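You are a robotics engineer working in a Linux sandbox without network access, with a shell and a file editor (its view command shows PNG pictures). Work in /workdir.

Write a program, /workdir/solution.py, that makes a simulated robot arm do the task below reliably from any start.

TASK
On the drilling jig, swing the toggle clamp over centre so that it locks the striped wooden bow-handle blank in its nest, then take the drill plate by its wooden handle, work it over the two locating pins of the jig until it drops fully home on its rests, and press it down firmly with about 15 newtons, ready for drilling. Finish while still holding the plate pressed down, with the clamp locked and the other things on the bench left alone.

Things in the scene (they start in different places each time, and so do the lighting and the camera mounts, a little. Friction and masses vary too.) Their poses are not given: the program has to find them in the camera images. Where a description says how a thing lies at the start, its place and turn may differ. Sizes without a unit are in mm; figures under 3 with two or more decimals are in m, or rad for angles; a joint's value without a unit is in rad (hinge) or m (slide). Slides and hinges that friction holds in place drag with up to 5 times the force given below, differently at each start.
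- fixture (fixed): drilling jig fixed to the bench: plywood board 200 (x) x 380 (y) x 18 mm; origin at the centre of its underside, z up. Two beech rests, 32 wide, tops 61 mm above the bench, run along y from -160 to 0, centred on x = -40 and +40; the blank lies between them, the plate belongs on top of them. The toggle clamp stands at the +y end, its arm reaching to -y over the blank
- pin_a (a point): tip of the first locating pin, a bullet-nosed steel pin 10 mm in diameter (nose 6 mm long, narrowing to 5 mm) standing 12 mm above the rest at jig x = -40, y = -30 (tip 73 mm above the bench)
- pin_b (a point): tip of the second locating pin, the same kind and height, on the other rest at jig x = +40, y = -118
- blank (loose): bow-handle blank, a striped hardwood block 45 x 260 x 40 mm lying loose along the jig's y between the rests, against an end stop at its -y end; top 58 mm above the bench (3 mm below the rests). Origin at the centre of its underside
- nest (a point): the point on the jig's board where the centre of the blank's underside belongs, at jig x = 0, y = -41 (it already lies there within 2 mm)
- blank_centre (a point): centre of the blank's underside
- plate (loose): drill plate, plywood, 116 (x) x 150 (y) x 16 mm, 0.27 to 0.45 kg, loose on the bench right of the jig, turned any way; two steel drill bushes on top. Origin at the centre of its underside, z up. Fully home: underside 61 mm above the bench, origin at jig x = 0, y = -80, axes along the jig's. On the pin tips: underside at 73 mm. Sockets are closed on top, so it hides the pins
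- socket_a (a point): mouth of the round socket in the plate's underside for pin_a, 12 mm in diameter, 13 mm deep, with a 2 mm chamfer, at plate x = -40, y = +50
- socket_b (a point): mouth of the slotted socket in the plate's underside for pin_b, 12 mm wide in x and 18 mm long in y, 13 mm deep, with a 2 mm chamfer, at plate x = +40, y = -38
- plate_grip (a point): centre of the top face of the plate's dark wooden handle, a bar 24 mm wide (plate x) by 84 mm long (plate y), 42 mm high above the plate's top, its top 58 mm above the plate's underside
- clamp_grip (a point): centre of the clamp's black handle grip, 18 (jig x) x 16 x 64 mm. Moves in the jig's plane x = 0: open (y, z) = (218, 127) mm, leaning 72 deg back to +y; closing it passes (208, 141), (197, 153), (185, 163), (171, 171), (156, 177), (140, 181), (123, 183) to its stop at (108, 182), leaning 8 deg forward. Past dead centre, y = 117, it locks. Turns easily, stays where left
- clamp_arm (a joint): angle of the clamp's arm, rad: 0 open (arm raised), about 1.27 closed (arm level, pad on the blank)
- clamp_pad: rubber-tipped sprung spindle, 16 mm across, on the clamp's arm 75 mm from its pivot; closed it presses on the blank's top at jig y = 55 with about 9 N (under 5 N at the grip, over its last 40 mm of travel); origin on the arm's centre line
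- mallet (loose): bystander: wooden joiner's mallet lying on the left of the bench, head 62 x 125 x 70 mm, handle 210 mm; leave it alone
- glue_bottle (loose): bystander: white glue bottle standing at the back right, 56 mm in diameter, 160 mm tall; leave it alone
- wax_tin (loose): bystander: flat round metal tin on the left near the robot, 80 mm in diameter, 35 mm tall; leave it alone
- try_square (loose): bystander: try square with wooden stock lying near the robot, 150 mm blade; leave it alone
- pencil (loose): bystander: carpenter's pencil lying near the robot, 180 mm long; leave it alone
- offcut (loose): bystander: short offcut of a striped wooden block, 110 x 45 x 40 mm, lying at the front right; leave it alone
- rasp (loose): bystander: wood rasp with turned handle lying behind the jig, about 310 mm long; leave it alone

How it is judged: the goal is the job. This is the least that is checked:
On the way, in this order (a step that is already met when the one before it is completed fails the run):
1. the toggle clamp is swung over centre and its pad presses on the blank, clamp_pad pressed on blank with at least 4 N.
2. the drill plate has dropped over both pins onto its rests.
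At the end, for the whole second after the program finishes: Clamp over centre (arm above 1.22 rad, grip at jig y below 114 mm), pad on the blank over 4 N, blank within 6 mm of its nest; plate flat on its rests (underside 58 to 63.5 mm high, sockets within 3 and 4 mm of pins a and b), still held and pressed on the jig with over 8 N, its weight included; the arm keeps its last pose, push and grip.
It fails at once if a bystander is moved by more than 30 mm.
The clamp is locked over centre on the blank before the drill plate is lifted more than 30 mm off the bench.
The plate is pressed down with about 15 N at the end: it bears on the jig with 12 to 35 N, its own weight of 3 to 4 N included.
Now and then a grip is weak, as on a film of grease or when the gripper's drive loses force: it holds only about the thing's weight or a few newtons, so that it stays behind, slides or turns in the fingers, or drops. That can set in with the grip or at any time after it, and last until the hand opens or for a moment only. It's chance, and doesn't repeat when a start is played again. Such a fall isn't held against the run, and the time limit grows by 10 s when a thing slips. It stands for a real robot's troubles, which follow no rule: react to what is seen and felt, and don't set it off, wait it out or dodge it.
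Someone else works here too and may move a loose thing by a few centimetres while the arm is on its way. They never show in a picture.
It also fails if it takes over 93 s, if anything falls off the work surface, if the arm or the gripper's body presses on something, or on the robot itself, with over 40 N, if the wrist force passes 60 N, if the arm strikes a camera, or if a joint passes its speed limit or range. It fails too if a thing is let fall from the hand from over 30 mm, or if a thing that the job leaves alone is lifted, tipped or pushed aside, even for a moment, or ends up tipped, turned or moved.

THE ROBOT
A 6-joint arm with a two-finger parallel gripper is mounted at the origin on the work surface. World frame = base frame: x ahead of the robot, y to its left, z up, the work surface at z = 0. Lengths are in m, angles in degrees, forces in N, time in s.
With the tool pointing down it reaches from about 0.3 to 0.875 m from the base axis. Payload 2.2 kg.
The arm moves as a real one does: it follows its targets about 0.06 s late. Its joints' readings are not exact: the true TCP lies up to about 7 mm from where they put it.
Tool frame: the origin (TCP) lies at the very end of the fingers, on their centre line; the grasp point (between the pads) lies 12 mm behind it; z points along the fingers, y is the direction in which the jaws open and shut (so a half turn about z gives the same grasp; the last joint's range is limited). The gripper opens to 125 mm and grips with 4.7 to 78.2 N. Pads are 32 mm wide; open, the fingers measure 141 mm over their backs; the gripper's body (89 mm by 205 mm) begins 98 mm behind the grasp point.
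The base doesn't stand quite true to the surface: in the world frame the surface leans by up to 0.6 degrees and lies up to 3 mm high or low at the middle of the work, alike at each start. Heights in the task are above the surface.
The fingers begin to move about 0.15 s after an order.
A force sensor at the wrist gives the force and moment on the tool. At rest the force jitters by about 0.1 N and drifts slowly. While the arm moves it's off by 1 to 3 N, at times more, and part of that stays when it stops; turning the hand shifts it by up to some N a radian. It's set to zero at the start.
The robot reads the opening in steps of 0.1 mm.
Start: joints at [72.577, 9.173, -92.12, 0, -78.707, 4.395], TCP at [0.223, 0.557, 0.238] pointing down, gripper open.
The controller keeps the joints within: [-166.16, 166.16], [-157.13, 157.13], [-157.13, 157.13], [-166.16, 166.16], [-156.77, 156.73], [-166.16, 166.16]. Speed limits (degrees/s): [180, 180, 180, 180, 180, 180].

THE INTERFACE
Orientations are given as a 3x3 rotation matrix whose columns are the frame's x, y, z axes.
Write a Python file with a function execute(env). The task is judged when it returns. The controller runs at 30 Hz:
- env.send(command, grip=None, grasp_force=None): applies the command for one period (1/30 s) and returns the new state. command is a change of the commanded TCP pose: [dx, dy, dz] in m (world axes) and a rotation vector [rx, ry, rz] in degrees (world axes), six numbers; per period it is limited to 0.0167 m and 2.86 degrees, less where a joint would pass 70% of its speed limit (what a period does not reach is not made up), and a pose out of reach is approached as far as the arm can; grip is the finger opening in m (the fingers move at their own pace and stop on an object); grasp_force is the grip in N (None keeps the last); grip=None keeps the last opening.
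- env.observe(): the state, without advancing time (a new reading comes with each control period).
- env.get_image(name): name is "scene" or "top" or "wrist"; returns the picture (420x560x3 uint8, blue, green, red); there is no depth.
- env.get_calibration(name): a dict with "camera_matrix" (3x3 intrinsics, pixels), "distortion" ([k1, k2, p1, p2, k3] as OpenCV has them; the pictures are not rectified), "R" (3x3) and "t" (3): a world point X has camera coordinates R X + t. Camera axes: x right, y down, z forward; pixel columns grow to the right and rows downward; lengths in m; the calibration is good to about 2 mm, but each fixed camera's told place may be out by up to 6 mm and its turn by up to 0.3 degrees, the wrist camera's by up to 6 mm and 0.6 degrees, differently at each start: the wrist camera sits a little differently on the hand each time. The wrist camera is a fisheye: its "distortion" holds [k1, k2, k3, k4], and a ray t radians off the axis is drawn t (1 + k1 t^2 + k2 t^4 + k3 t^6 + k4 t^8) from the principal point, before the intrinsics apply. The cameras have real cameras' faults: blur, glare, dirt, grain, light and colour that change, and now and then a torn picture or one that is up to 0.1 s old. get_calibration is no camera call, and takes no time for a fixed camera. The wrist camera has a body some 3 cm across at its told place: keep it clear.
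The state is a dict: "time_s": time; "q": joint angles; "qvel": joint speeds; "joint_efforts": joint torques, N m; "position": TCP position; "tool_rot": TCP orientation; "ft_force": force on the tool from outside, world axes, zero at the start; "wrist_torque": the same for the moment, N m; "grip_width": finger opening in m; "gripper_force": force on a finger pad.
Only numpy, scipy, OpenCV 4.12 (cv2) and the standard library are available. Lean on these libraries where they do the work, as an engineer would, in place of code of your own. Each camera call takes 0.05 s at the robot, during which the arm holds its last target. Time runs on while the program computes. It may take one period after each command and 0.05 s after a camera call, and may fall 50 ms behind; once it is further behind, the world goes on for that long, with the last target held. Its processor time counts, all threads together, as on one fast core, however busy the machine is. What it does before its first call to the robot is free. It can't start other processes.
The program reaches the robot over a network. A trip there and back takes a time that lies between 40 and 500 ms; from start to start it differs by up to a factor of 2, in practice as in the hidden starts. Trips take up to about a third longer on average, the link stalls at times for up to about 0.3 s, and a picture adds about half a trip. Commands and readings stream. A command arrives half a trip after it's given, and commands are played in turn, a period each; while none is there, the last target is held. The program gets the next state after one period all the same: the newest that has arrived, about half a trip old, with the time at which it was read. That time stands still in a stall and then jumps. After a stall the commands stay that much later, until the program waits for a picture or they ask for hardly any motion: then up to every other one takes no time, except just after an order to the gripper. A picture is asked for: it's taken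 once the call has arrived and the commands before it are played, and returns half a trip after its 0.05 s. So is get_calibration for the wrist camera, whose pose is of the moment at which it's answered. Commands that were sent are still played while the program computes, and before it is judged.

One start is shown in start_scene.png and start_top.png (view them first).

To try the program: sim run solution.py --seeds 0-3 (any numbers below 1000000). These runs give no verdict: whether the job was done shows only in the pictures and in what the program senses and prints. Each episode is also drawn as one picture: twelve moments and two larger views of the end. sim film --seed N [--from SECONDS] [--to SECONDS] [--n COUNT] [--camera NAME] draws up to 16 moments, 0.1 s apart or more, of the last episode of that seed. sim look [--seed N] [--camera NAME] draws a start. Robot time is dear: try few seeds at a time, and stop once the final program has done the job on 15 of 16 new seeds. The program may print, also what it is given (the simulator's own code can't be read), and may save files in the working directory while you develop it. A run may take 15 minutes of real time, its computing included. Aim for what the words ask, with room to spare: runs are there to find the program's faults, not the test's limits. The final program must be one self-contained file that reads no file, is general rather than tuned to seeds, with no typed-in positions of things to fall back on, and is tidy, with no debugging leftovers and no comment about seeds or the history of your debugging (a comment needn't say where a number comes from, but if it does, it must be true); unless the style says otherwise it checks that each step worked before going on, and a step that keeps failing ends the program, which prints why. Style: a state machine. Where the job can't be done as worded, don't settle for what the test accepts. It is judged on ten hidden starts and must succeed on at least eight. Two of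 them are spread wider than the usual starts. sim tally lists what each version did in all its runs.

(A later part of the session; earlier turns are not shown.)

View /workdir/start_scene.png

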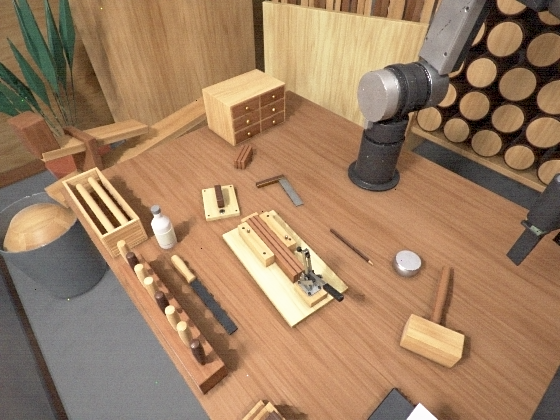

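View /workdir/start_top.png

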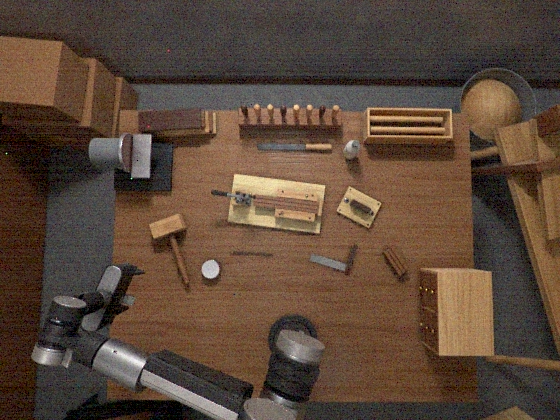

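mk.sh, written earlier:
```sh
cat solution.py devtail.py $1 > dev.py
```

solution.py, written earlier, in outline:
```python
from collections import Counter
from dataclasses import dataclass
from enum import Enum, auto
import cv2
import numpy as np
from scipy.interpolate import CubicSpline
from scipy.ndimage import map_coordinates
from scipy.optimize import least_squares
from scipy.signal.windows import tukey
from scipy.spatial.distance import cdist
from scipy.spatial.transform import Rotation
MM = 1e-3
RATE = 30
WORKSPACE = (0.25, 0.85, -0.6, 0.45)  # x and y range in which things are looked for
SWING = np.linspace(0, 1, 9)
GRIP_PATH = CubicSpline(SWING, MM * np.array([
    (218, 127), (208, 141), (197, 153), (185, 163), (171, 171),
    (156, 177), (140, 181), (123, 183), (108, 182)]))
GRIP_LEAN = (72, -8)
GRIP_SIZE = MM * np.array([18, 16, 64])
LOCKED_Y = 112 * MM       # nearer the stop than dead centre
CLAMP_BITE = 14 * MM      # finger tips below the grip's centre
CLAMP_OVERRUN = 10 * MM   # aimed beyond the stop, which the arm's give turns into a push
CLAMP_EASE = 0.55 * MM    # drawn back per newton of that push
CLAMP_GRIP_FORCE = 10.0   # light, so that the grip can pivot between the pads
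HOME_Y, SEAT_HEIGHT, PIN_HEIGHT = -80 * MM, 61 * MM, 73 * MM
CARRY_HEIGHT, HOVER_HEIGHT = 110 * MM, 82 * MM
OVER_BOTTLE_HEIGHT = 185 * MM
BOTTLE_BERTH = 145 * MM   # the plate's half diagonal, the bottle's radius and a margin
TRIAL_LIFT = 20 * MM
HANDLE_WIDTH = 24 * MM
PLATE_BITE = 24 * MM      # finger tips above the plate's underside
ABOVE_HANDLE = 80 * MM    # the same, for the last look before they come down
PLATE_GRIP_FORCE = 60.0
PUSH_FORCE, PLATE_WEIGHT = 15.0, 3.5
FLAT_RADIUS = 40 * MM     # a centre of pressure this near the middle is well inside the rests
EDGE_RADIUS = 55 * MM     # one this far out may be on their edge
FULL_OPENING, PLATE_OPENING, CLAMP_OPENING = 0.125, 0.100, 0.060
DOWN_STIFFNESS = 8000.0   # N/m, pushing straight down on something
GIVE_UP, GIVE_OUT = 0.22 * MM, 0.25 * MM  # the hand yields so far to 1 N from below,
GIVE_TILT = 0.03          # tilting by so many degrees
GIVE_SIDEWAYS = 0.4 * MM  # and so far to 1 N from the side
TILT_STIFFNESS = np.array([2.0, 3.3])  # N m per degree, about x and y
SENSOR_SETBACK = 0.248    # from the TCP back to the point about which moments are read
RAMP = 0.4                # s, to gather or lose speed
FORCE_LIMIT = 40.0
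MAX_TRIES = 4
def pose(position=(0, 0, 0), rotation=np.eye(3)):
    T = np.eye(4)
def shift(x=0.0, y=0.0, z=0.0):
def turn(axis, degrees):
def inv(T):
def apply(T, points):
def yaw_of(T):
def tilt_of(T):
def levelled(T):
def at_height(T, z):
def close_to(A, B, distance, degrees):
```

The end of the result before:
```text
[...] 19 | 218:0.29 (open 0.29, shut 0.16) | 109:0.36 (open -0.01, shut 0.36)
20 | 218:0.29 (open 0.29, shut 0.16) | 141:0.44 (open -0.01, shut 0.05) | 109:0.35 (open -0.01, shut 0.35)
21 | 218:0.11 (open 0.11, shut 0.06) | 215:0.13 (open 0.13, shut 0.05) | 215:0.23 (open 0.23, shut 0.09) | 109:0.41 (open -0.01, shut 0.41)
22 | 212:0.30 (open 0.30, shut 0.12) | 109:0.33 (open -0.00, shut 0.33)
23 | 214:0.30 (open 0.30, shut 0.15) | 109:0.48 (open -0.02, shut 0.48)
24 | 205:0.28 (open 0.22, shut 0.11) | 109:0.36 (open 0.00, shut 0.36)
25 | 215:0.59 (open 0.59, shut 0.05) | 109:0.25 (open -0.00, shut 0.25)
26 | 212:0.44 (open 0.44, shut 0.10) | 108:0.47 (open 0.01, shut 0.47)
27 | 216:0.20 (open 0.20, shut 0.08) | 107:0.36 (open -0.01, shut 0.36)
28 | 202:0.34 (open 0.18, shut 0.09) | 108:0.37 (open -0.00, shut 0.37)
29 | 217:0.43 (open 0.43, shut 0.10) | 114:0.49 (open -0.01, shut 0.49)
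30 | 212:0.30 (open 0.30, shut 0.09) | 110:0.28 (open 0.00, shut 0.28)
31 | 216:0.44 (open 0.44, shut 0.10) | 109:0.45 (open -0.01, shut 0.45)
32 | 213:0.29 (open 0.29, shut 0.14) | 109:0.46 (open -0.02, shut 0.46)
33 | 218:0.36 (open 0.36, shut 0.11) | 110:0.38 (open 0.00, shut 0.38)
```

```bash
cd /workdir && cp solution.py final2.py && sim run solution.py --seeds 300-307 2>&1 | tail -120
```

```text
seed 300: ran (55.72 s, 0.99 s of it while the program computed)
  peaks (forces smoothed over 0.04 s; joint_speed as a share of its limit): {'wrist_N': 18.84, 'joint_speed': 0.42}; upsets: ['plate was moved 15 mm at 19.9 s']
  printed:
     17.6 s  clamp locked: its grip is seen at y = 109 mm
     26.9 s  the grip gave way as the plate was lifted
     40.6 s  plate lowered: (3.4, 0.2, 12.0) mm from home
     40.6 s  the plate won't go home this way round
     49.5 s  plate lowered: (1.8, 0.2, 0.0) mm from home
     54.2 s  done: the plate is home and bears on the jig with 19.6 N
seed 301: ran (72.49 s, 1.82 s of it while the program computed)
  peaks (forces smoothed over 0.04 s; joint_speed as a share of its limit): {'wrist_N': 16.86, 'joint_speed': 0.42}; upsets: ['plate was moved 23 mm at 20.7 s']
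  printed:
     18.4 s  clamp locked: its grip is seen at y = 109 mm
     29.9 s  the grip gave way as the plate was lifted
     40.5 s  the grip gave way as the plate was lifted
     56.1 s  plate lowered: (2.7, -1.0, 10.2) mm from home
     56.1 s  the plate won't go home this way round
     66.4 s  plate lowered: (1.6, -1.0, -2.0) mm from home
     70.9 s  done: the plate is home and bears on the jig with 20.1 N
seed 302: ran (50.64 s, 1.08 s of it while the program computed)
  peaks (forces smoothed over 0.04 s; joint_speed as a share of its limit): {'wrist_N': 21.24, 'joint_speed': 0.42}; upsets: ['plate was moved 35 mm at 20.7 s']
  printed:
     18.8 s  clamp locked: its grip is seen at y = 109 mm
     35.8 s  plate lowered: (2.9, -0.4, 11.8) mm from home
     35.8 s  the plate won't go home this way round
     44.8 s  plate lowered: (1.3, -0.3, 1.4) mm from home
     49.1 s  done: the plate is home and bears on the jig with 20.0 N
seed 303: ran (42.51 s, 0.97 s of it while the program computed)
  peaks (forces smoothed over 0.04 s; joint_speed as a share of its limit): {'wrist_N': 21.01, 'joint_speed': 0.26}
  printed:
     18.2 s  clamp locked: its grip is seen at y = 108 mm
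     34.6 s  plate lowered: (1.4, -1.7, 0.4) mm from home
     41.0 s  done: the plate is home and bears on the jig with 16.5 N
seed 304: ran (42.97 s, 2.35 s of it while the program computed)
  peaks (forces smoothed over 0.04 s; joint_speed as a share of its limit): {'wrist_N': 20.97, 'joint_speed': 0.28}
  printed:
     18.1 s  clamp locked: its grip is seen at y = 109 mm
     37.9 s  plate lowered: (-0.2, 0.1, -1.5) mm from home
     41.4 s  done: the plate is home and bears on the jig with 20.2 N
seed 305: ran (44.3 s, 0.95 s of it while the program computed)
  peaks (forces smoothed over 0.04 s; joint_speed as a share of its limit): {'wrist_N': 22.84, 'joint_speed': 0.28}; upsets: ['plate was moved 32 mm at 20.6 s']
  printed:
     18.7 s  clamp locked: its grip is seen at y = 110 mm
     37.3 s  plate lowered: (1.2, -0.2, 1.4) mm from home
     42.7 s  done: the plate is home and bears on the jig with 16.9 N
seed 306: ran (52.15 s, 1.09 s of it while the program computed)
  peaks (forces smoothed over 0.04 s; joint_speed as a share of its limit): {'wrist_N': 19.29, 'joint_speed': 0.42}; upsets: ['plate was moved 31 mm at 20.4 s']
  printed:
     18.6 s  clamp locked: its grip is seen at y = 108 mm
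     35.5 s  plate lowered: (2.8, -0.2, 12.7) mm from home
     35.5 s  the plate won't go home this way round
     45.3 s  plate lowered: (1.8, -0.2, 0.9) mm from home
     50.6 s  done: the plate is home and bears on the jig with 19.9 N
seed 307: ran (39.64 s, 0.97 s of it while the program computed)
  peaks (forces smoothed over 0.04 s; joint_speed as a share of its limit): {'wrist_N': 18.91, 'joint_speed': 0.32}
  printed:
     18.3 s  clamp locked: its grip is seen at y = 108 mm
     35.0 s  plate lowered: (1.8, -0.4, -1.7) mm from home
     38.1 s  done: the plate is home and bears on the jig with 20.1 N
seed 300 drawn, picture: /workdir/pics/film_61_300.png
seed 301 drawn, picture: /workdir/pics/film_61_301.png
seed 302 drawn, picture: /workdir/pics/film_61_302.png
seed 303 drawn, picture: /workdir/pics/film_61_303.png
seed 304 drawn, picture: /workdir/pics/film_61_304.png
seed 305 drawn, picture: /workdir/pics/film_61_305.png
seed 306 drawn, picture: /workdir/pics/film_61_306.png
seed 307 drawn, picture: /workdir/pics/film_61_307.png
8 run
```

View /workdir/pics/film_61_301.png

```bash
cd /workdir && sim film --seed 301 --from 26 --to 42 --n 16; sim tally | tail -30
```

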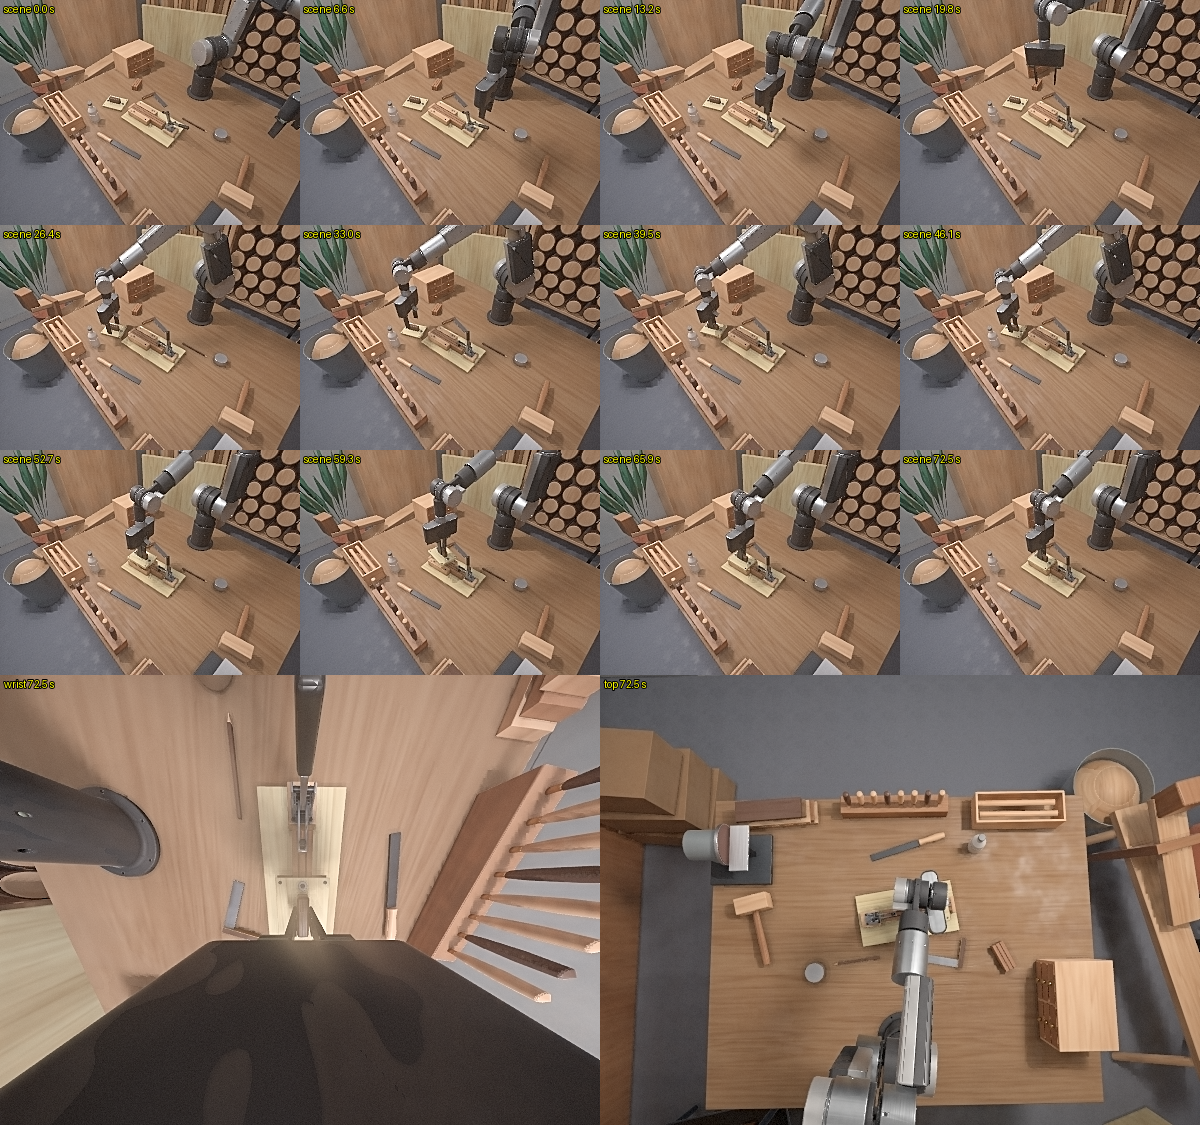

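```text
picture: /workdir/pics/part_2_301.png
versions 1-9: 15 runs
version 10, dev_a.py: 2 runs, on seeds 15-16; peak wrist force 20 N, highest fall 85 mm, largest shift of a thing to be left alone 84 mm
version 11, dev_b.py: 1 runs, on seeds 7; peak wrist force 24 N, highest fall 25 mm, largest shift of a thing to be left alone 0 mm
version 12, dev_c.py: 1 runs, on seeds 10; peak wrist force 22 N, highest fall 0 mm, largest shift of a thing to be left alone 0 mm
version 13, dev_a.py: 2 runs, on seeds 15-16; peak wrist force 20 N, highest fall 30 mm, largest shift of a thing to be left alone 0 mm
version 14, dev_b.py: 1 runs, on seeds 7; peak wrist force 22 N, highest fall 24 mm, largest shift of a thing to be left alone 0 mm
version 15, dev_c.py: 1 runs, on seeds 10; peak wrist force 16 N, highest fall 0 mm, largest shift of a thing to be left alone 0 mm
version 16, dev_c.py: 1 runs, on seeds 10; peak wrist force 20 N, highest fall 0 mm, largest shift of a thing to be left alone 0 mm
version 17, dev.py: 8 runs, on seeds 100-107; peak wrist force 24 N, highest fall 0 mm, largest shift of a thing to be left alone 0 mm
version 18, solution.py: 16 runs, on seeds 200-215; peak wrist force 22 N, highest fall 1 mm, largest shift of a thing to be left alone 0 mm
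version 19, dev.py: 1 runs, on seeds 215; peak wrist force 19 N, highest fall 0 mm, largest shift of a thing to be left alone 0 mm
version 20, dev.py: 4 runs, on seeds 7,101,214-215; peak wrist force 22 N, highest fall 0 mm, largest shift of a thing to be left alone 0 mm
version 21, solution.py as it stands: 8 runs, on seeds 300-307; peak wrist force 23 N, highest fall 1 mm, largest shift of a thing to be left alone 0 mm
```

View /workdir/pics/part_2_301.png

```bash
cd /workdir && sim film --seed 301 --from 27 --to 41.5 --n 16 --camera wrist
```

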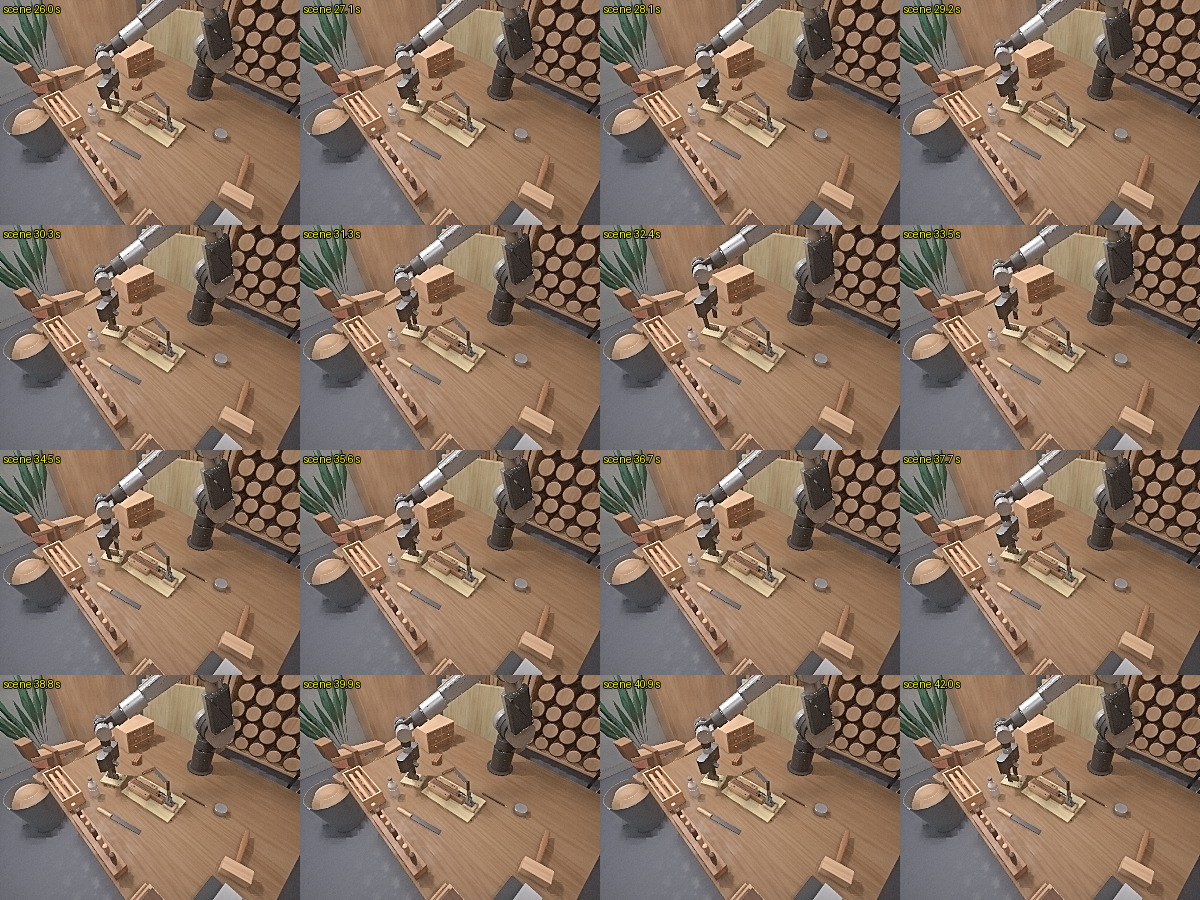

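```text
picture: /workdir/pics/part_3_301.png
```

View /workdir/pics/part_3_301.png

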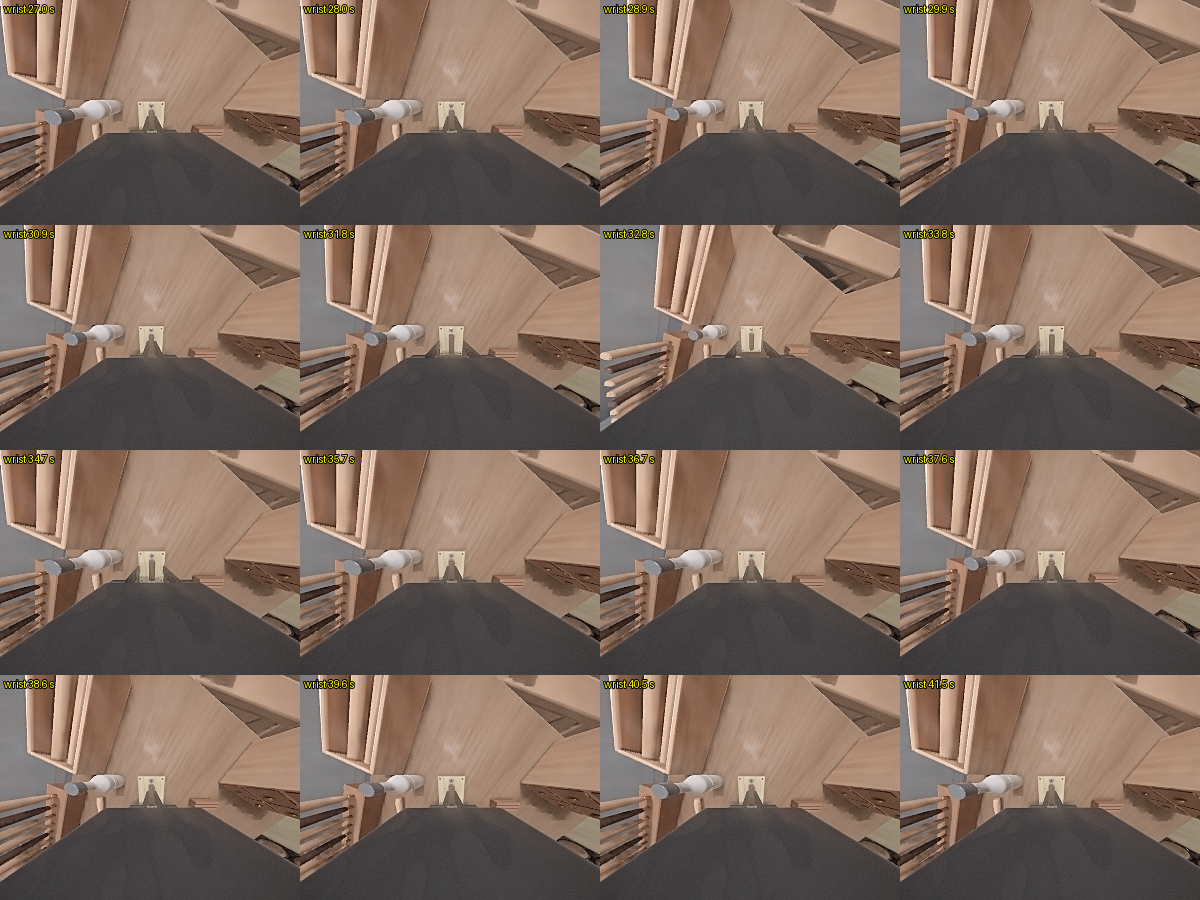

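```bash
cd /workdir && cat devtail.py; cat show.py; sh mk.sh && sim run dev.py --seeds 301 2>&1 | tail -30; ls -t rec | head -2
```

```text


# ---- development recorder (appended to a copy only)
import pickle,time as _time,os
np.set_printoptions(precision=2,suppress=True,linewidth=200)
def desc(T): return np.r_[T[:3,3]*1000,Rotation.from_matrix(T[:3,:3]).as_euler('ZYX',degrees=True)]
REC={}
_fit=fit_shape
def fit_shape(view,shape,guess,*a,**k):
    f=_fit(view,shape,guess,*a,**k)
    nm={id(JIG):'jig',id(PLATE):'plate',id(HELD_PLATE):'held',id(OPEN_FINGERS):'fingers'}[id(shape)]
    REC['fits'].append((len(REC['shots'])-1,nm,guess,f.pose,f.support,f.dots))
    return f
class Proxy:
    def __init__(s,env): s.e=env;s.job=None;s.tag=''
    def observe(s): return s.e.observe()
    def get_calibration(s,n): return s.e.get_calibration(n)
    def get_image(s,n):
        im=s.e.get_image(n);st=s.e.observe()
        REC['shots'].append((s.tag,n,im,st,s.job.arm.calibration if n=='wrist' else s.e.get_calibration(n),s.job.arm.mount,s.job.jig,s.job.plate,s.job.arm.target));return im
    def send(s,c,**k):
        k=HOOK(s,k)
        st=s.e.send(c,**k);REC['log'].append((s.tag,st,s.job.arm.target));return st
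def HOOK(p,k): return k
def execute(env):
    cv2.setNumThreads(1);REC.update(shots=[],log=[],fits=[])
    p=Proxy(env);job=Job(p);p.job=job;trace=[]
    for st in State:
        nm=st.name.lower()
        if hasattr(job,nm):
            def wrapf(f=getattr(job,nm),nm=nm):
                p.tag=nm;trace.append('%s@%.1f'%(nm,job.arm.state['time_s']));return f()
            setattr(job,nm,wrapf)
    try:
        job.run();p.tag='after';t=job.arm.state['time_s']
        if job.arm.held_width and job.locked:
            F=[]
            for i in range(35): job.arm.send(job.arm.target,False);F.append(job.arm.wrench)
            F=np.array(F);w=F[-10:].mean(0);lev=apply(job.arm.target,job.in_hand[:3,3])-apply(job.arm.target,(0,0,-.248));m=w[3:]-np.cross(lev,w[:3])
            print('after: Fz %.1f..%.1f'%(F[:,2].min(),F[:,2].max()),'F',w[:3],'cop',np.array([-m[1],m[0]])/w[2]*1000,'home',desc(job.from_home()),'inhand',desc(DOWN@job.in_hand))
    finally:
        print(' '.join(trace),'bottle',None if job.bottle is None else (job.bottle.mean(0),np.ptp(job.bottle,axis=0)))
        n=len(os.listdir('rec'));fn='rec/r%d_%d.pkl'%(n,os.getpid());pickle.dump(REC,open(fn,'wb'));print(fn)
import sys,pickle
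from solution import *
from mont import mont
np.set_printoptions(precision=2,suppress=True,linewidth=200)
def desc(T): return np.r_[T[:3,3]*1000,Rotation.from_matrix(T[:3,:3]).as_euler('ZYX',degrees=True)]
import glob
def load(k): return pickle.load(open(glob.glob(f'rec/r{k}_*')[0],'rb'))
def tool(st): return pose(st['position'],st['tool_rot'])
def view(sh):
    tag,n,im,st,cal,mount=sh[:6]
    return View(im,cal,tool(st)@mount,True,hand_solids(tool(st),st['grip_width']))
SH={'jig':JIG,'plate':PLATE,'held':HELD_PLATE,'fingers':OPEN_FINGERS}
def draw(R,i,s=2.5,crop=(160,80,400,290)):
    sh=R['shots'][i];v=view(sh)
    im=cv2.resize(sh[2],None,fx=s,fy=s,interpolation=cv2.INTER_CUBIC)
    for nm in ('jig','plate','held'):
        F=[f for f in R['fits'] if f[0]==i and f[1]==nm]
        if not F: continue
        f=max(F,key=lambda f:f[4]+.1*f[5])
        for P,c in ((SH[nm].points,(0,255,0)),(SH[nm].dots,(0,0,255))):
            W=apply(f[3],P);W=W[v.sees(W,SH[nm].solids(f[3]))]
            for u in v.project(W): cv2.circle(im,tuple(np.round((u+.5)*s-.5).astype(int)),1,c,-1)
    im=im[int(crop[1]*s):int(crop[3]*s),int(crop[0]*s):int(crop[2]*s)].copy()
    cv2.putText(im,f"{i} {sh[0]} {sh[3]['time_s']:.1f}",(5,20),0,.7,(255,255,0),2);return im
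if __name__=='__main__':
    R=load(sys.argv[1])
    if sys.argv[2]=='fits':
        for i,nm,g,T,sup,d in R['fits']:
            sh=R['shots'][i];t=tool(sh[3])
            print(i,sh[0],round(sh[3]['time_s'],1),nm,desc(T),'rel',desc((DOWN if nm!='fingers' else np.eye(4))@inv(t)@T),round(sup,2),d)
    elif sys.argv[2]=='log':
        for tag,s,T in [l for l in R['log'] if float(sys.argv[3])<l[1]['time_s']<float(sys.argv[4])][::int(sys.argv[5])]:
            print(tag,round(s['time_s'],2),T[:3,3]*1000,(s['position']-T[:3,3])*1000,s['ft_force'],s['wrist_torque'],round(s['grip_width']*1000,1),round(s['gripper_force'],1))
    else: mont([draw(R,int(i)) for i in sys.argv[3:]],'pics/a.png',3)
seed 301: ran (73.64 s, 1.97 s of it while the program computed)
  peaks (forces smoothed over 0.04 s; joint_speed as a share of its limit): {'wrist_N': 16.64, 'joint_speed': 0.42}; upsets: ['plate was moved 23 mm at 20.9 s']
  printed:
     18.5 s  clamp locked: its grip is seen at y = 109 mm
     31.7 s  the grip gave way as the plate was lifted
     40.6 s  the grip gave way as the plate was lifted
     56.1 s  plate lowered: (2.9, -1.3, 10.5) mm from home
     56.1 s  the plate won't go home this way round
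     66.4 s  plate lowered: (1.5, -1.0, -2.0) mm from home
     70.9 s  done: the plate is home and bears on the jig with 19.9 N
    after: Fz 19.8..20.0 F [-2.71  0.79 19.91] cop [-6.32 -2.28] home [ 1.34 -0.76 -2.4  -0.12 -0.09  0.41] inhand [ -0.86  -0.59 -27.94  -0.14  -0.02   0.  ]
    survey@0.2 inspect_clamp@0.2 grip_clamp@5.3 swing_clamp@10.4 inspect_clamp@16.4 find_plate@18.5 approach_plate@22.0 grip_plate@24.2 lift@27.8 let_go@31.7 approach_plate@33.4 grip_plate@34.8 lift@38.5 let_go@40.6 approach_plate@42.5 grip_plate@43.7 lift@47.3 carry@48.6 align@50.7 lower@53.3 check_seat@55.3 carry@56.1 align@59.3 lower@61.7 check_seat@65.7 press@66.4 bottle (array([ 0.74, -0.3 ]), array([0.02, 0.05]))
    rec/r34_29215.pkl
seed 301 drawn, picture: /workdir/pics/film_62_301.png
1 run
r34_29215.pkl
r33_15090.pkl
```

```bash
cd /workdir && python3 show.py 34 fits | awk '$3>23 && $3<52'; python3 show.py 34 log 26 49 8
```

```text
6 approach_plate 24.2 plate [ 569.08 -318.78   -4.73   28.56   -1.35    0.41] rel [  1.97  -0.69 -84.59 179.85  -1.49   0.43] 0.88 5
7 grip_plate 25.9 plate [ 568.71 -319.6    -6.43   28.59   -0.     -0.  ] rel [   1.42   -0.26  -25.77 -180.     -0.15    0.02] 0.64 3
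8 grip_plate 27.8 held [ 570.48 -318.32  -10.74   28.39    0.16   -0.05] rel [ -0.87  -0.72 -30.29 179.79   0.01  -0.  ] 0.85 1
8 grip_plate 27.8 held [ 570.47 -318.32  -11.04   28.39    0.16   -0.05] rel [ -0.86  -0.73 -30.59 179.8    0.01  -0.  ] 0.85 1
8 grip_plate 27.8 held [ 569.07 -318.4   -34.5    28.49    0.15   -0.05] rel [  0.34  -1.34 -54.06 179.89  -0.    -0.01] 0.91 0
8 grip_plate 27.8 held [ 570.48 -318.32  -10.74   28.39    0.16   -0.05] rel [ -0.87  -0.72 -30.29 179.79   0.01  -0.  ] 0.85 1
8 grip_plate 27.8 held [ 570.47 -318.32  -11.04   28.39    0.16   -0.05] rel [ -0.86  -0.73 -30.59 179.8    0.01  -0.  ] 0.85 1
8 grip_plate 27.8 held [ 569.07 -318.4   -34.5    28.49    0.15   -0.05] rel [  0.34  -1.34 -54.06 179.89  -0.    -0.01] 0.91 0
8 grip_plate 27.8 plate [ 570.33 -318.45   -5.67   28.54    0.15   -0.03] rel [ -0.66  -0.67 -25.22 179.94  -0.     0.01] 0.9 1
9 lift 29.2 held [ 570.29 -318.12    9.57   28.38    0.15   -0.03] rel [ -0.84  -0.81 -30.21 179.8    0.01   0.01] 0.85 2
9 lift 29.2 held [ 570.28 -318.12    9.28   28.39    0.15   -0.03] rel [ -0.82  -0.81 -30.5  179.81   0.01   0.01] 0.85 2
9 lift 29.2 held [ 569.   -318.21  -12.49   28.46    0.14   -0.03] rel [  0.28  -1.37 -52.27 179.88  -0.01   0.01] 0.95 0
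9 lift 29.2 held [ 570.29 -318.12    9.57   28.38    0.15   -0.03] rel [ -0.84  -0.81 -30.21 179.8    0.01   0.01] 0.85 2
10 approach_plate 34.8 plate [ 571.73 -317.92   -4.66   28.62   -1.34    0.26] rel [  -0.7    -0.36  -94.64 -179.81   -1.63    0.32] 0.88 5
11 grip_plate 36.8 plate [ 571.21 -318.44   -6.88   28.57   -0.     -0.  ] rel [  1.37  -0.52 -26.25 179.93  -0.14   0.01] 0.64 4
12 grip_plate 38.5 held [ 573.27 -317.28  -10.55   28.42    0.13   -0.03] rel [ -0.86  -0.63 -30.14 179.79   0.01  -0.  ] 0.85 1
12 grip_plate 38.5 held [ 573.26 -317.28  -10.86   28.43    0.13   -0.03] rel [ -0.84  -0.63 -30.45 179.8    0.01  -0.  ] 0.85 1
12 grip_plate 38.5 held [ 573.27 -317.26  -11.22   28.42    0.13   -0.03] rel [ -0.86  -0.64 -30.81 179.79   0.01  -0.01] 0.87 1
12 grip_plate 38.5 held [ 573.27 -317.28  -10.55   28.42    0.13   -0.03] rel [ -0.86  -0.63 -30.14 179.79   0.01  -0.  ] 0.85 1
12 grip_plate 38.5 held [ 573.26 -317.28  -10.86   28.43    0.13   -0.03] rel [ -0.84  -0.63 -30.45 179.8    0.01  -0.  ] 0.85 1
12 grip_plate 38.5 held [ 573.27 -317.26  -11.22   28.42    0.13   -0.03] rel [ -0.86  -0.64 -30.81 179.79   0.01  -0.01] 0.87 1
12 grip_plate 38.5 plate [ 573.09 -317.41   -5.96   28.59    0.11   -0.01] rel [ -0.62  -0.59 -25.55 179.96  -0.     0.01] 0.91 3
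13 lift 40.0 held [ 574.07 -316.86   -4.7    28.56    0.1    -0.03] rel [ -1.77  -0.67 -44.58 179.93  -0.     0.02] 0.89 2
13 lift 40.0 held [ 574.06 -316.85   -4.76   28.55    0.1    -0.02] rel [ -1.77  -0.68 -44.64 179.92  -0.     0.02] 0.89 2
13 lift 40.0 held [ 574.01 -316.86   -5.     28.55    0.1    -0.02] rel [ -1.73  -0.69 -44.89 179.92  -0.     0.02] 0.89 2
13 lift 40.0 held [ 574.07 -316.86   -4.7    28.56    0.1    -0.03] rel [ -1.77  -0.67 -44.58 179.93  -0.     0.02] 0.89 2
14 approach_plate 43.7 plate [ 572.6  -316.87   -5.54   28.56   -1.44    0.26] rel [  2.09  -1.45 -81.34 179.95  -1.69   0.32] 0.88 5
15 grip_plate 45.4 plate [ 572.77 -317.63   -6.97   28.58    0.     -0.  ] rel [  0.87   0.06 -25.42 179.99  -0.15   0.01] 0.69 3
16 grip_plate 47.3 held [ 574.42 -316.61  -10.41   28.4     0.11   -0.02] rel [ -0.74  -0.09 -29.1  179.83   0.01  -0.  ] 0.82 2
16 grip_plate 47.3 held [ 574.4  -316.61  -10.73   28.4     0.11   -0.03] rel [ -0.73  -0.1  -29.42 179.83   0.01  -0.  ] 0.82 2
16 grip_plate 47.3 held [ 574.4  -316.61  -11.1    28.4     0.11   -0.03] rel [ -0.72  -0.11 -29.79 179.84   0.01  -0.01] 0.82 2
16 grip_plate 47.3 held [ 574.42 -316.61  -10.41   28.4     0.11   -0.02] rel [ -0.74  -0.09 -29.1  179.83   0.01  -0.  ] 0.82 2
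17 lift 48.6 held [ 574.31 -316.77    9.96   28.41    0.14   -0.04] rel [ -0.71  -0.08 -29.12 179.83   0.03  -0.  ] 0.82 2
17 lift 48.6 held [ 574.31 -316.77    9.62   28.41    0.14   -0.04] rel [ -0.71  -0.08 -29.46 179.83   0.03  -0.01] 0.82 2
17 lift 48.6 held [ 573.2  -316.89   -8.23   28.57    0.12   -0.04] rel [  0.29  -0.52 -47.31 179.99   0.01  -0.  ] 0.89 0
17 lift 48.6 held [ 574.31 -316.77    9.96   28.41    0.14   -0.04] rel [ -0.71  -0.08 -29.12 179.83   0.03  -0.  ] 0.82 2
18 align 51.8 held [484.72 -97.29 108.63   9.18   0.26   0.05] rel [ -1.01  -0.62 -28.3  179.45   0.01  -0.  ] 0.56 3
18 align 51.8 jig [474.46 -17.87  -5.9    9.55   0.11   0.09] rel [  -4.82  -80.51 -142.9   179.83   -0.14    0.03] 1.0 0
grip_plate 26.16 [ 569.08 -318.78   19.27] [ 0.88 -0.27 -0.07] [ 0.19  0.45 -0.2 ] [ 0.01 -0.01  0.01] 100.0 0.0
grip_plate 26.43 [ 569.08 -318.78   19.27] [ 0.95 -0.31 -0.01] [ 0.31  0.55 -0.14] [-0.01  0.    0.03] 100.0 0.0
grip_plate 27.0 [ 569.08 -318.78   19.27] [ 1.04 -0.52  0.29] [0.49 0.45 0.1 ] [ 0.07 -0.04  0.01] 23.8 60.0
grip_plate 27.27 [ 569.08 -318.78   19.27] [ 1.03 -0.52  0.28] [0.48 0.4  0.01] [ 0.02 -0.03  0.03] 23.8 60.0
lift 28.1 [ 569.08 -318.78   25.2 ] [ 1.04 -0.52 -5.65] [ 0.52  0.44 -0.03] [ 0.05 -0.03  0.02] 23.8 60.0
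lift 28.35 [ 569.08 -318.78   38.51] [ -0.25   0.21 -18.23] [ 0.33  0.95 -5.07] [0.04 0.02 0.02] 23.8 60.0
lift 28.63 [ 569.08 -318.78   39.27] [ 1.28 -0.59 -1.26] [ 0.41  0.26 -2.99] [-0.03 -0.04  0.01] 23.8 60.0
lift 29.66 [ 569.08 -318.78   39.27] [ 0.95 -0.28  0.25] [ 0.39  0.41 -3.93] [-0.01  0.    0.02] 23.8 60.0
lift 29.96 [ 569.08 -318.78   37.27] [ 0.96 -0.28  2.25] [ 0.37  0.36 -3.95] [0.01 0.   0.02] 23.8 60.0
lift 30.22 [ 569.08 -318.78   35.92] [ 0.56 -0.09  2.33] [ 0.34  0.55 -3.89] [0.01 0.04 0.03] 23.8 60.0
lift 30.48 [ 569.08 -318.78   33.53] [ 1.52 -0.54  3.37] [ 0.48  0.41 -4.03] [0.   0.   0.02] 23.8 60.0
lift 30.73 [ 569.08 -318.78   31.88] [ 0.87 -0.23  2.06] [ 0.14  0.62 -4.42] [0.02 0.02 0.02] 23.8 60.0
lift 31.0 [ 569.08 -318.78   30.23] [ 1.11 -0.35  3.19] [ 0.21  0.61 -3.84] [ 0.01  0.03 -0.  ] 23.8 60.0
lift 31.27 [ 569.08 -318.78   27.9 ] [ 0.66 -0.13  2.1 ] [ 0.39  0.37 -4.35] [ 0.   -0.02  0.01] 23.8 60.0
lift 31.56 [ 569.08 -318.78   26.36] [ 1.21 -0.41  2.34] [ 0.42  0.63 -4.03] [ 0.   -0.02 -0.  ] 23.8 60.0
let_go 31.82 [ 569.08 -318.78   23.96] [ 0.83 -0.21  2.69] [ 0.46  0.53 -3.98] [-0.   -0.02  0.01] 23.8 60.0
let_go 32.26 [ 569.19 -318.82   23.96] [ 0.85 -0.24  0.03] [ 0.66  0.37 -3.7 ] [-0.01 -0.07  0.03] 23.8 60.0
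let_go 32.56 [ 570.04 -319.05   23.99] [-0.3   0.13 -0.22] [ 0.31  0.4  -3.99] [ 0.02 -0.    0.01] 23.8 60.0
let_go 32.91 [ 570.04 -319.05   23.99] [ 0.34 -0.47 -0.63] [ 0.37  0.32 -4.11] [-0.02 -0.01  0.03] 23.8 60.0
approach_plate 33.48 [ 570.04 -319.05   23.99] [ 1.76 -0.74  0.96] [ 0.09  0.39 -0.16] [-0.    0.    0.01] 99.5 0.0
approach_plate 33.83 [ 570.21 -318.63   49.93] [  1.44  -1.07 -25.17] [ 0.32  0.43 -0.09] [-0.   -0.    0.02] 100.0 0.0
approach_plate 34.04 [ 570.45 -318.     88.66] [ -1.46  -0.46 -60.31] [ 0.55  0.53 -2.6 ] [-0.04 -0.04  0.01] 100.0 0.0
approach_plate 34.35 [ 570.46 -317.99   89.57] [ 3.61 -1.49 -1.94] [0.81 0.19 1.7 ] [-0.01 -0.03  0.  ] 100.0 0.0
grip_plate 35.04 [ 570.53 -317.98   85.4 ] [ 0.85 -0.15  4.34] [ 0.57  0.44 -0.02] [-0.02 -0.02  0.01] 100.0 0.0
grip_plate 35.39 [ 570.95 -317.96   62.56] [ 0.56 -0.24 25.93] [0.1  0.1  0.76] [-0.02  0.    0.01] 100.0 0.0
grip_plate 35.64 [ 571.42 -317.94   36.64] [ 0.19 -0.04 32.95] [0.31 0.26 0.11] [-0.01 -0.03  0.02] 100.0 0.0
grip_plate 35.92 [ 571.72 -317.92   20.05] [ 0.62  0.08 21.84] [ 0.33 -0.37 -0.09] [-0.01 -0.01  0.01] 100.0 0.0
grip_plate 36.18 [ 571.73 -317.92   19.34] [0.37 0.54 1.68] [ 0.25  0.59 -0.73] [ 0.01 -0.02  0.02] 100.0 0.0
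grip_plate 36.91 [ 571.73 -317.92   19.34] [ 0.87 -0.22 -0.08] [ 0.03  0.43 -0.17] [-0.02 -0.    0.01] 100.0 0.0
grip_plate 37.19 [ 571.73 -317.92   19.34] [ 1.01 -0.28  0.06] [0.35 0.39 0.01] [-0.03 -0.03  0.02] 96.8 0.0
grip_plate 37.77 [ 571.73 -317.92   19.34] [ 1.14 -0.27  0.25] [0.18 0.33 0.2 ] [ 0.03 -0.09 -0.01] 23.9 10.7
lift 38.67 [ 571.73 -317.92   19.34] [ 1.14 -0.27  0.25] [0.27 0.37 0.06] [ 0.06 -0.12 -0.01] 23.9 10.5
lift 38.93 [ 571.73 -317.92   27.25] [ 1.14 -0.27 -7.66] [0.27 0.37 0.26] [ 0.06 -0.11  0.01] 23.9 10.5
lift 39.23 [ 571.73 -317.92   39.07] [  0.05   0.39 -15.01] [ 1.16  0.83 -1.23] [ 0.1  -0.22  0.01] 24.0 10.5
lift 39.45 [ 571.73 -317.92   39.34] [ 1.14 -0.37 -0.93] [ 0.26  0.2  -0.02] [-0.05  0.11  0.02] 23.9 10.5
lift 40.54 [ 571.73 -317.92   39.34] [ 1.12 -0.27  0.48] [0.69 0.56 1.06] [ 0.02 -0.09  0.02] 23.9 10.5
let_go 40.77 [ 571.73 -317.92   38.14] [ 1.11 -0.26  1.61] [0.72 0.59 0.88] [ 0.01 -0.11  0.02] 23.9 10.5
let_go 41.48 [ 571.95 -317.96   38.23] [ 0.68 -0.27  0.19] [-0.26  1.05  0.56] [0.16 0.12 0.01] 23.9 10.5
let_go 41.73 [ 572.49 -318.06   38.44] [ 0.32 -0.32 -0.03] [-0.29  0.99  0.32] [0.15 0.12 0.03] 23.9 10.5
let_go 41.97 [ 572.49 -318.06   38.44] [ 0.62 -1.06 -0.45] [0.84 0.99 0.08] [ 0.13 -0.21  0.02] 23.9 10.5
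approach_plate 42.61 [ 572.5  -318.05   38.7 ] [ 0.87 -0.42 -0.09] [ 0.22  0.29 -0.08] [-0.01 -0.02  0.  ] 99.9 0.0
approach_plate 42.8 [ 573.87 -316.99   68.78] [ -0.48  -1.49 -30.15] [ 0.23  0.3  -0.03] [ 0.   -0.03  0.02] 100.0 0.0
approach_plate 43.15 [ 574.17 -316.75   75.3 ] [ -1.11  -0.5  -15.9 ] [-0.44  0.48 -1.22] [-0.01  0.02  0.03] 100.0 0.0
grip_plate 43.87 [ 574.13 -316.76   73.84] [ 1.06 -0.05  1.75] [ 0.4   0.39 -0.07] [ 0.01 -0.01 -0.01] 100.0 0.0
grip_plate 44.12 [ 573.61 -316.8    54.95] [ 1.41 -0.   20.43] [0.41 0.27 0.19] [-0.01 -0.01  0.01] 100.0 0.0
grip_plate 44.37 [ 572.91 -316.85   29.53] [ 2.38  0.19 33.71] [-0.05  0.38  0.51] [-0.01 -0.02  0.02] 100.0 0.0
grip_plate 44.67 [ 572.6  -316.87   18.51] [ 1.21  0.16 14.91] [ 0.66  0.19 -0.19] [-0.01 -0.01  0.02] 100.0 0.0
grip_plate 44.93 [ 572.6  -316.87   18.46] [ 0.41  0.   -0.19] [ 0.34  0.54 -0.69] [-0.02 -0.02  0.  ] 100.0 0.0
grip_plate 45.67 [ 572.6  -316.87   18.46] [ 1.03 -0.28  0.06] [0.43 0.39 0.12] [-0.02 -0.    0.01] 100.0 0.0
grip_plate 45.9 [ 572.6  -316.87   18.46] [ 0.98 -0.27  0.08] [ 0.22  0.37 -0.12] [ 0.    0.01 -0.  ] 100.0 0.0
grip_plate 46.62 [ 572.6  -316.87   18.46] [ 1.25 -0.14  0.23] [0.41 0.47 0.02] [ 0.11 -0.2  -0.01] 23.8 60.0
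lift 47.42 [ 572.6  -316.87   18.74] [ 1.25 -0.14 -0.05] [0.36 0.54 0.09] [ 0.13 -0.22 -0.  ] 23.8 60.0
lift 47.67 [ 572.6  -316.87   30.55] [  1.25  -0.14 -11.86] [ 0.35  0.53 -0.11] [ 0.11 -0.21  0.  ] 23.8 60.0
lift 47.88 [ 572.6  -316.87   38.46] [ -1.08   0.93 -16.7 ] [-0.05  0.77 -5.25] [0.03 0.05 0.01] 23.8 60.0
carry 48.7 [ 572.6  -316.87   38.46] [ 1.05 -0.25  0.57] [ 0.51  0.44 -3.73] [ 0.01 -0.02  0.03] 23.8 60.0
```

```bash
cd /workdir && cat > t19.py <<'EOF'
from show import *
import solution as S
for k in list(range(4,30))+[34]:
    R=load(k);out=[]
    nom=inv(shift(z=PLATE_BITE)@DOWN)
    for i,sh in enumerate(R['shots']):
        if sh[1]!='wrist' or sh[3]['grip_width']>0.03 or sh[3]['grip_width']<0.02 or sh[0] not in('grip_plate','lift','align','check_seat','press'): continue
        F=[f for f in R['fits'] if f[0]==i and f[1] in('held','plate')]
        if not F: continue
        f=F[-1];d=desc(DOWN@inv(tool(sh[3]))@f[3])
        out.append('%s%s%d:%.1f'%(sh[0][0].upper(),f[1][0],f[5],d[2]))
    print(k,*out)
EOF
python3 t19.py
```

```text
4 Lh3:-24.3 Ah3:-23.8 Ah3:-23.8 Ch3:-23.7 Ph3:-23.7
5 Lh3:-23.4 Ah3:-22.9 Ah3:-23.0 Ch3:-23.2 Ah3:-23.8 Ah3:-23.7 Ch3:-24.2 Ph3:-24.2
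6 Lh3:-26.2 Ah3:-25.6 Ah3:-25.7 Ch3:-25.5 Ph3:-25.5
7 Lh3:-24.4 Ah3:-24.5 Ah3:-24.6 Ch3:-24.6 Ah3:-25.1 Ah3:-24.9 Ch3:-25.3 Ph3:-25.4
8 Lh3:-44.2 Lh3:-26.3 Lh3:-25.5 Ah3:-25.1 Ah3:-25.1 Ch3:-24.9 Ph3:-24.9
9 Lh3:-23.5 Lh3:-23.3 Ah3:-23.3 Ah3:-23.3 Ch3:-23.1 Ph3:-23.1
10 Lh3:-25.7 Lh3:-22.8 Ah3:-23.1 Ah3:-23.0 Ch3:-23.3 Ah3:-22.4 Ah3:-22.3 Ch3:-21.8 Ph3:-22.2
11 Lh3:-25.4 Ph3:-23.5
12 Lh3:-27.2
13 Lh3:-24.2 Lh3:-25.7 Ah3:-25.0 Ah3:-25.0 Ch3:-24.5 Ah3:-24.9 Ah3:-25.0 Ch3:-25.2 Ph3:-25.2
14 Lh3:-26.3 Ah3:-26.1 Ah3:-26.1 Ch3:-26.3 Lh3:-26.1 Ah3:-26.6 Ah3:-26.5 Ch3:-26.1 Ph3:-26.1 Ph3:-26.0 Ch3:-26.0 Ah3:-26.0 Ah3:-26.0 Ch3:-25.5 Ch3:-25.6 Ah3:-26.3 Ah3:-26.3
15 Lh3:-25.2 Ah3:-24.5 Ah3:-24.4 Ch3:-24.4 Ah3:-25.2 Ah3:-25.2 Ch3:-25.4 Ah3:-24.5 Ah3:-24.5 Ch3:-24.4 Ah3:-25.2 Ah3:-25.2 Ch3:-25.4
16 Lh3:-26.6 Lh3:-25.8 Ah3:-26.5 Ah3:-26.4 Ch3:-26.7 Ph3:-26.5
17 Lh3:-25.2 Lh3:-26.1 Ah3:-25.9 Ah3:-25.9 Ch3:-25.4 Ph3:-25.8
18 Lh3:-46.2 Lh3:-25.2 Ah3:-24.9 Ah3:-24.8 Ch3:-25.0 Lh3:-25.1 Ah3:-25.0 Ah3:-25.0 Ch3:-25.3 Ph3:-25.0
19 Lh3:-25.5 Ah3:-24.9 Ah3:-24.8 Ch3:-24.7 Ah3:-25.4 Ah3:-25.4 Ch3:-25.7 Ch3:-25.6 Ah3:-24.9 Ah3:-24.8 Ch3:-24.7 Ch3:-24.7 Ah3:-25.3 Ah3:-25.4 Ch3:-25.8 Ch3:-25.6
20 Lh3:-25.2 Ah3:-24.4 Ah3:-24.4 Ch3:-24.3 Ah3:-25.3 Ah3:-25.3 Ch3:-25.5 Ch3:-25.4 Ph3:-25.0
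21 Gh3:-25.3 Lh3:-25.5 Ah3:-25.4 Ah3:-24.7 Ch3:-24.3 Ph3:-24.6
22 Gh2:-24.4 Lh2:-24.3 Ah3:-24.0 Ah3:-23.9 Ch3:-24.1 Ah3:-24.3 Ah3:-24.0 Ch3:-24.7 Ph3:-24.7
23 Gh3:-27.2 Lh3:-27.4 Ah3:-26.7 Ah3:-26.7 Ch3:-26.6 Ah3:-27.0 Ah3:-26.7 Ch3:-25.7 Ph3:-26.0
24 Gh3:-27.7 Lh3:-27.5 Ah3:-27.0 Ah3:-27.1 Ch3:-27.2 Ah3:-27.5 Ah3:-27.2 Ch3:-27.7 Ph3:-27.6
25 Gh3:-26.3 Lh3:-25.9 Ah3:-25.3 Ah3:-25.5 Ch3:-24.9 Ah3:-25.2 Ah3:-25.4 Ch3:-25.3 Ph3:-25.5
26 Gh3:-27.5 Lh3:-27.5 Ah3:-29.9 Ah3:-29.9 Ch3:-29.7 Ah3:-30.2 Ah3:-30.0 Ch3:-30.2 Ph3:-30.2
27 Gh3:-28.8 Lh3:-28.8 Ah3:-29.4 Ah3:-29.2 Ch3:-29.5 Ah3:-28.9 Ah3:-29.0 Ch3:-28.3 Ph3:-28.4
28 Gh3:-29.3 Lh2:-29.4 Ah2:-29.3 Ah3:-29.2 Ch3:-29.1 Ah3:-29.3 Ah3:-29.3 Ch3:-29.2 Ph3:-28.9
29 Gh3:-26.4 Lh3:-26.2 Ah3:-25.7 Ah3:-25.7 Ch3:-25.4 Ph3:-25.7
34 Gp1:-25.2 Lh2:-30.2 Gp3:-25.6 Lh2:-44.6 Gh2:-29.1 Lh2:-29.1 Ah3:-28.3 Ah2:-28.5 Ch3:-28.5 Ah3:-28.7 Ah3:-28.6 Ch3:-28.1 Ph3:-27.9
```

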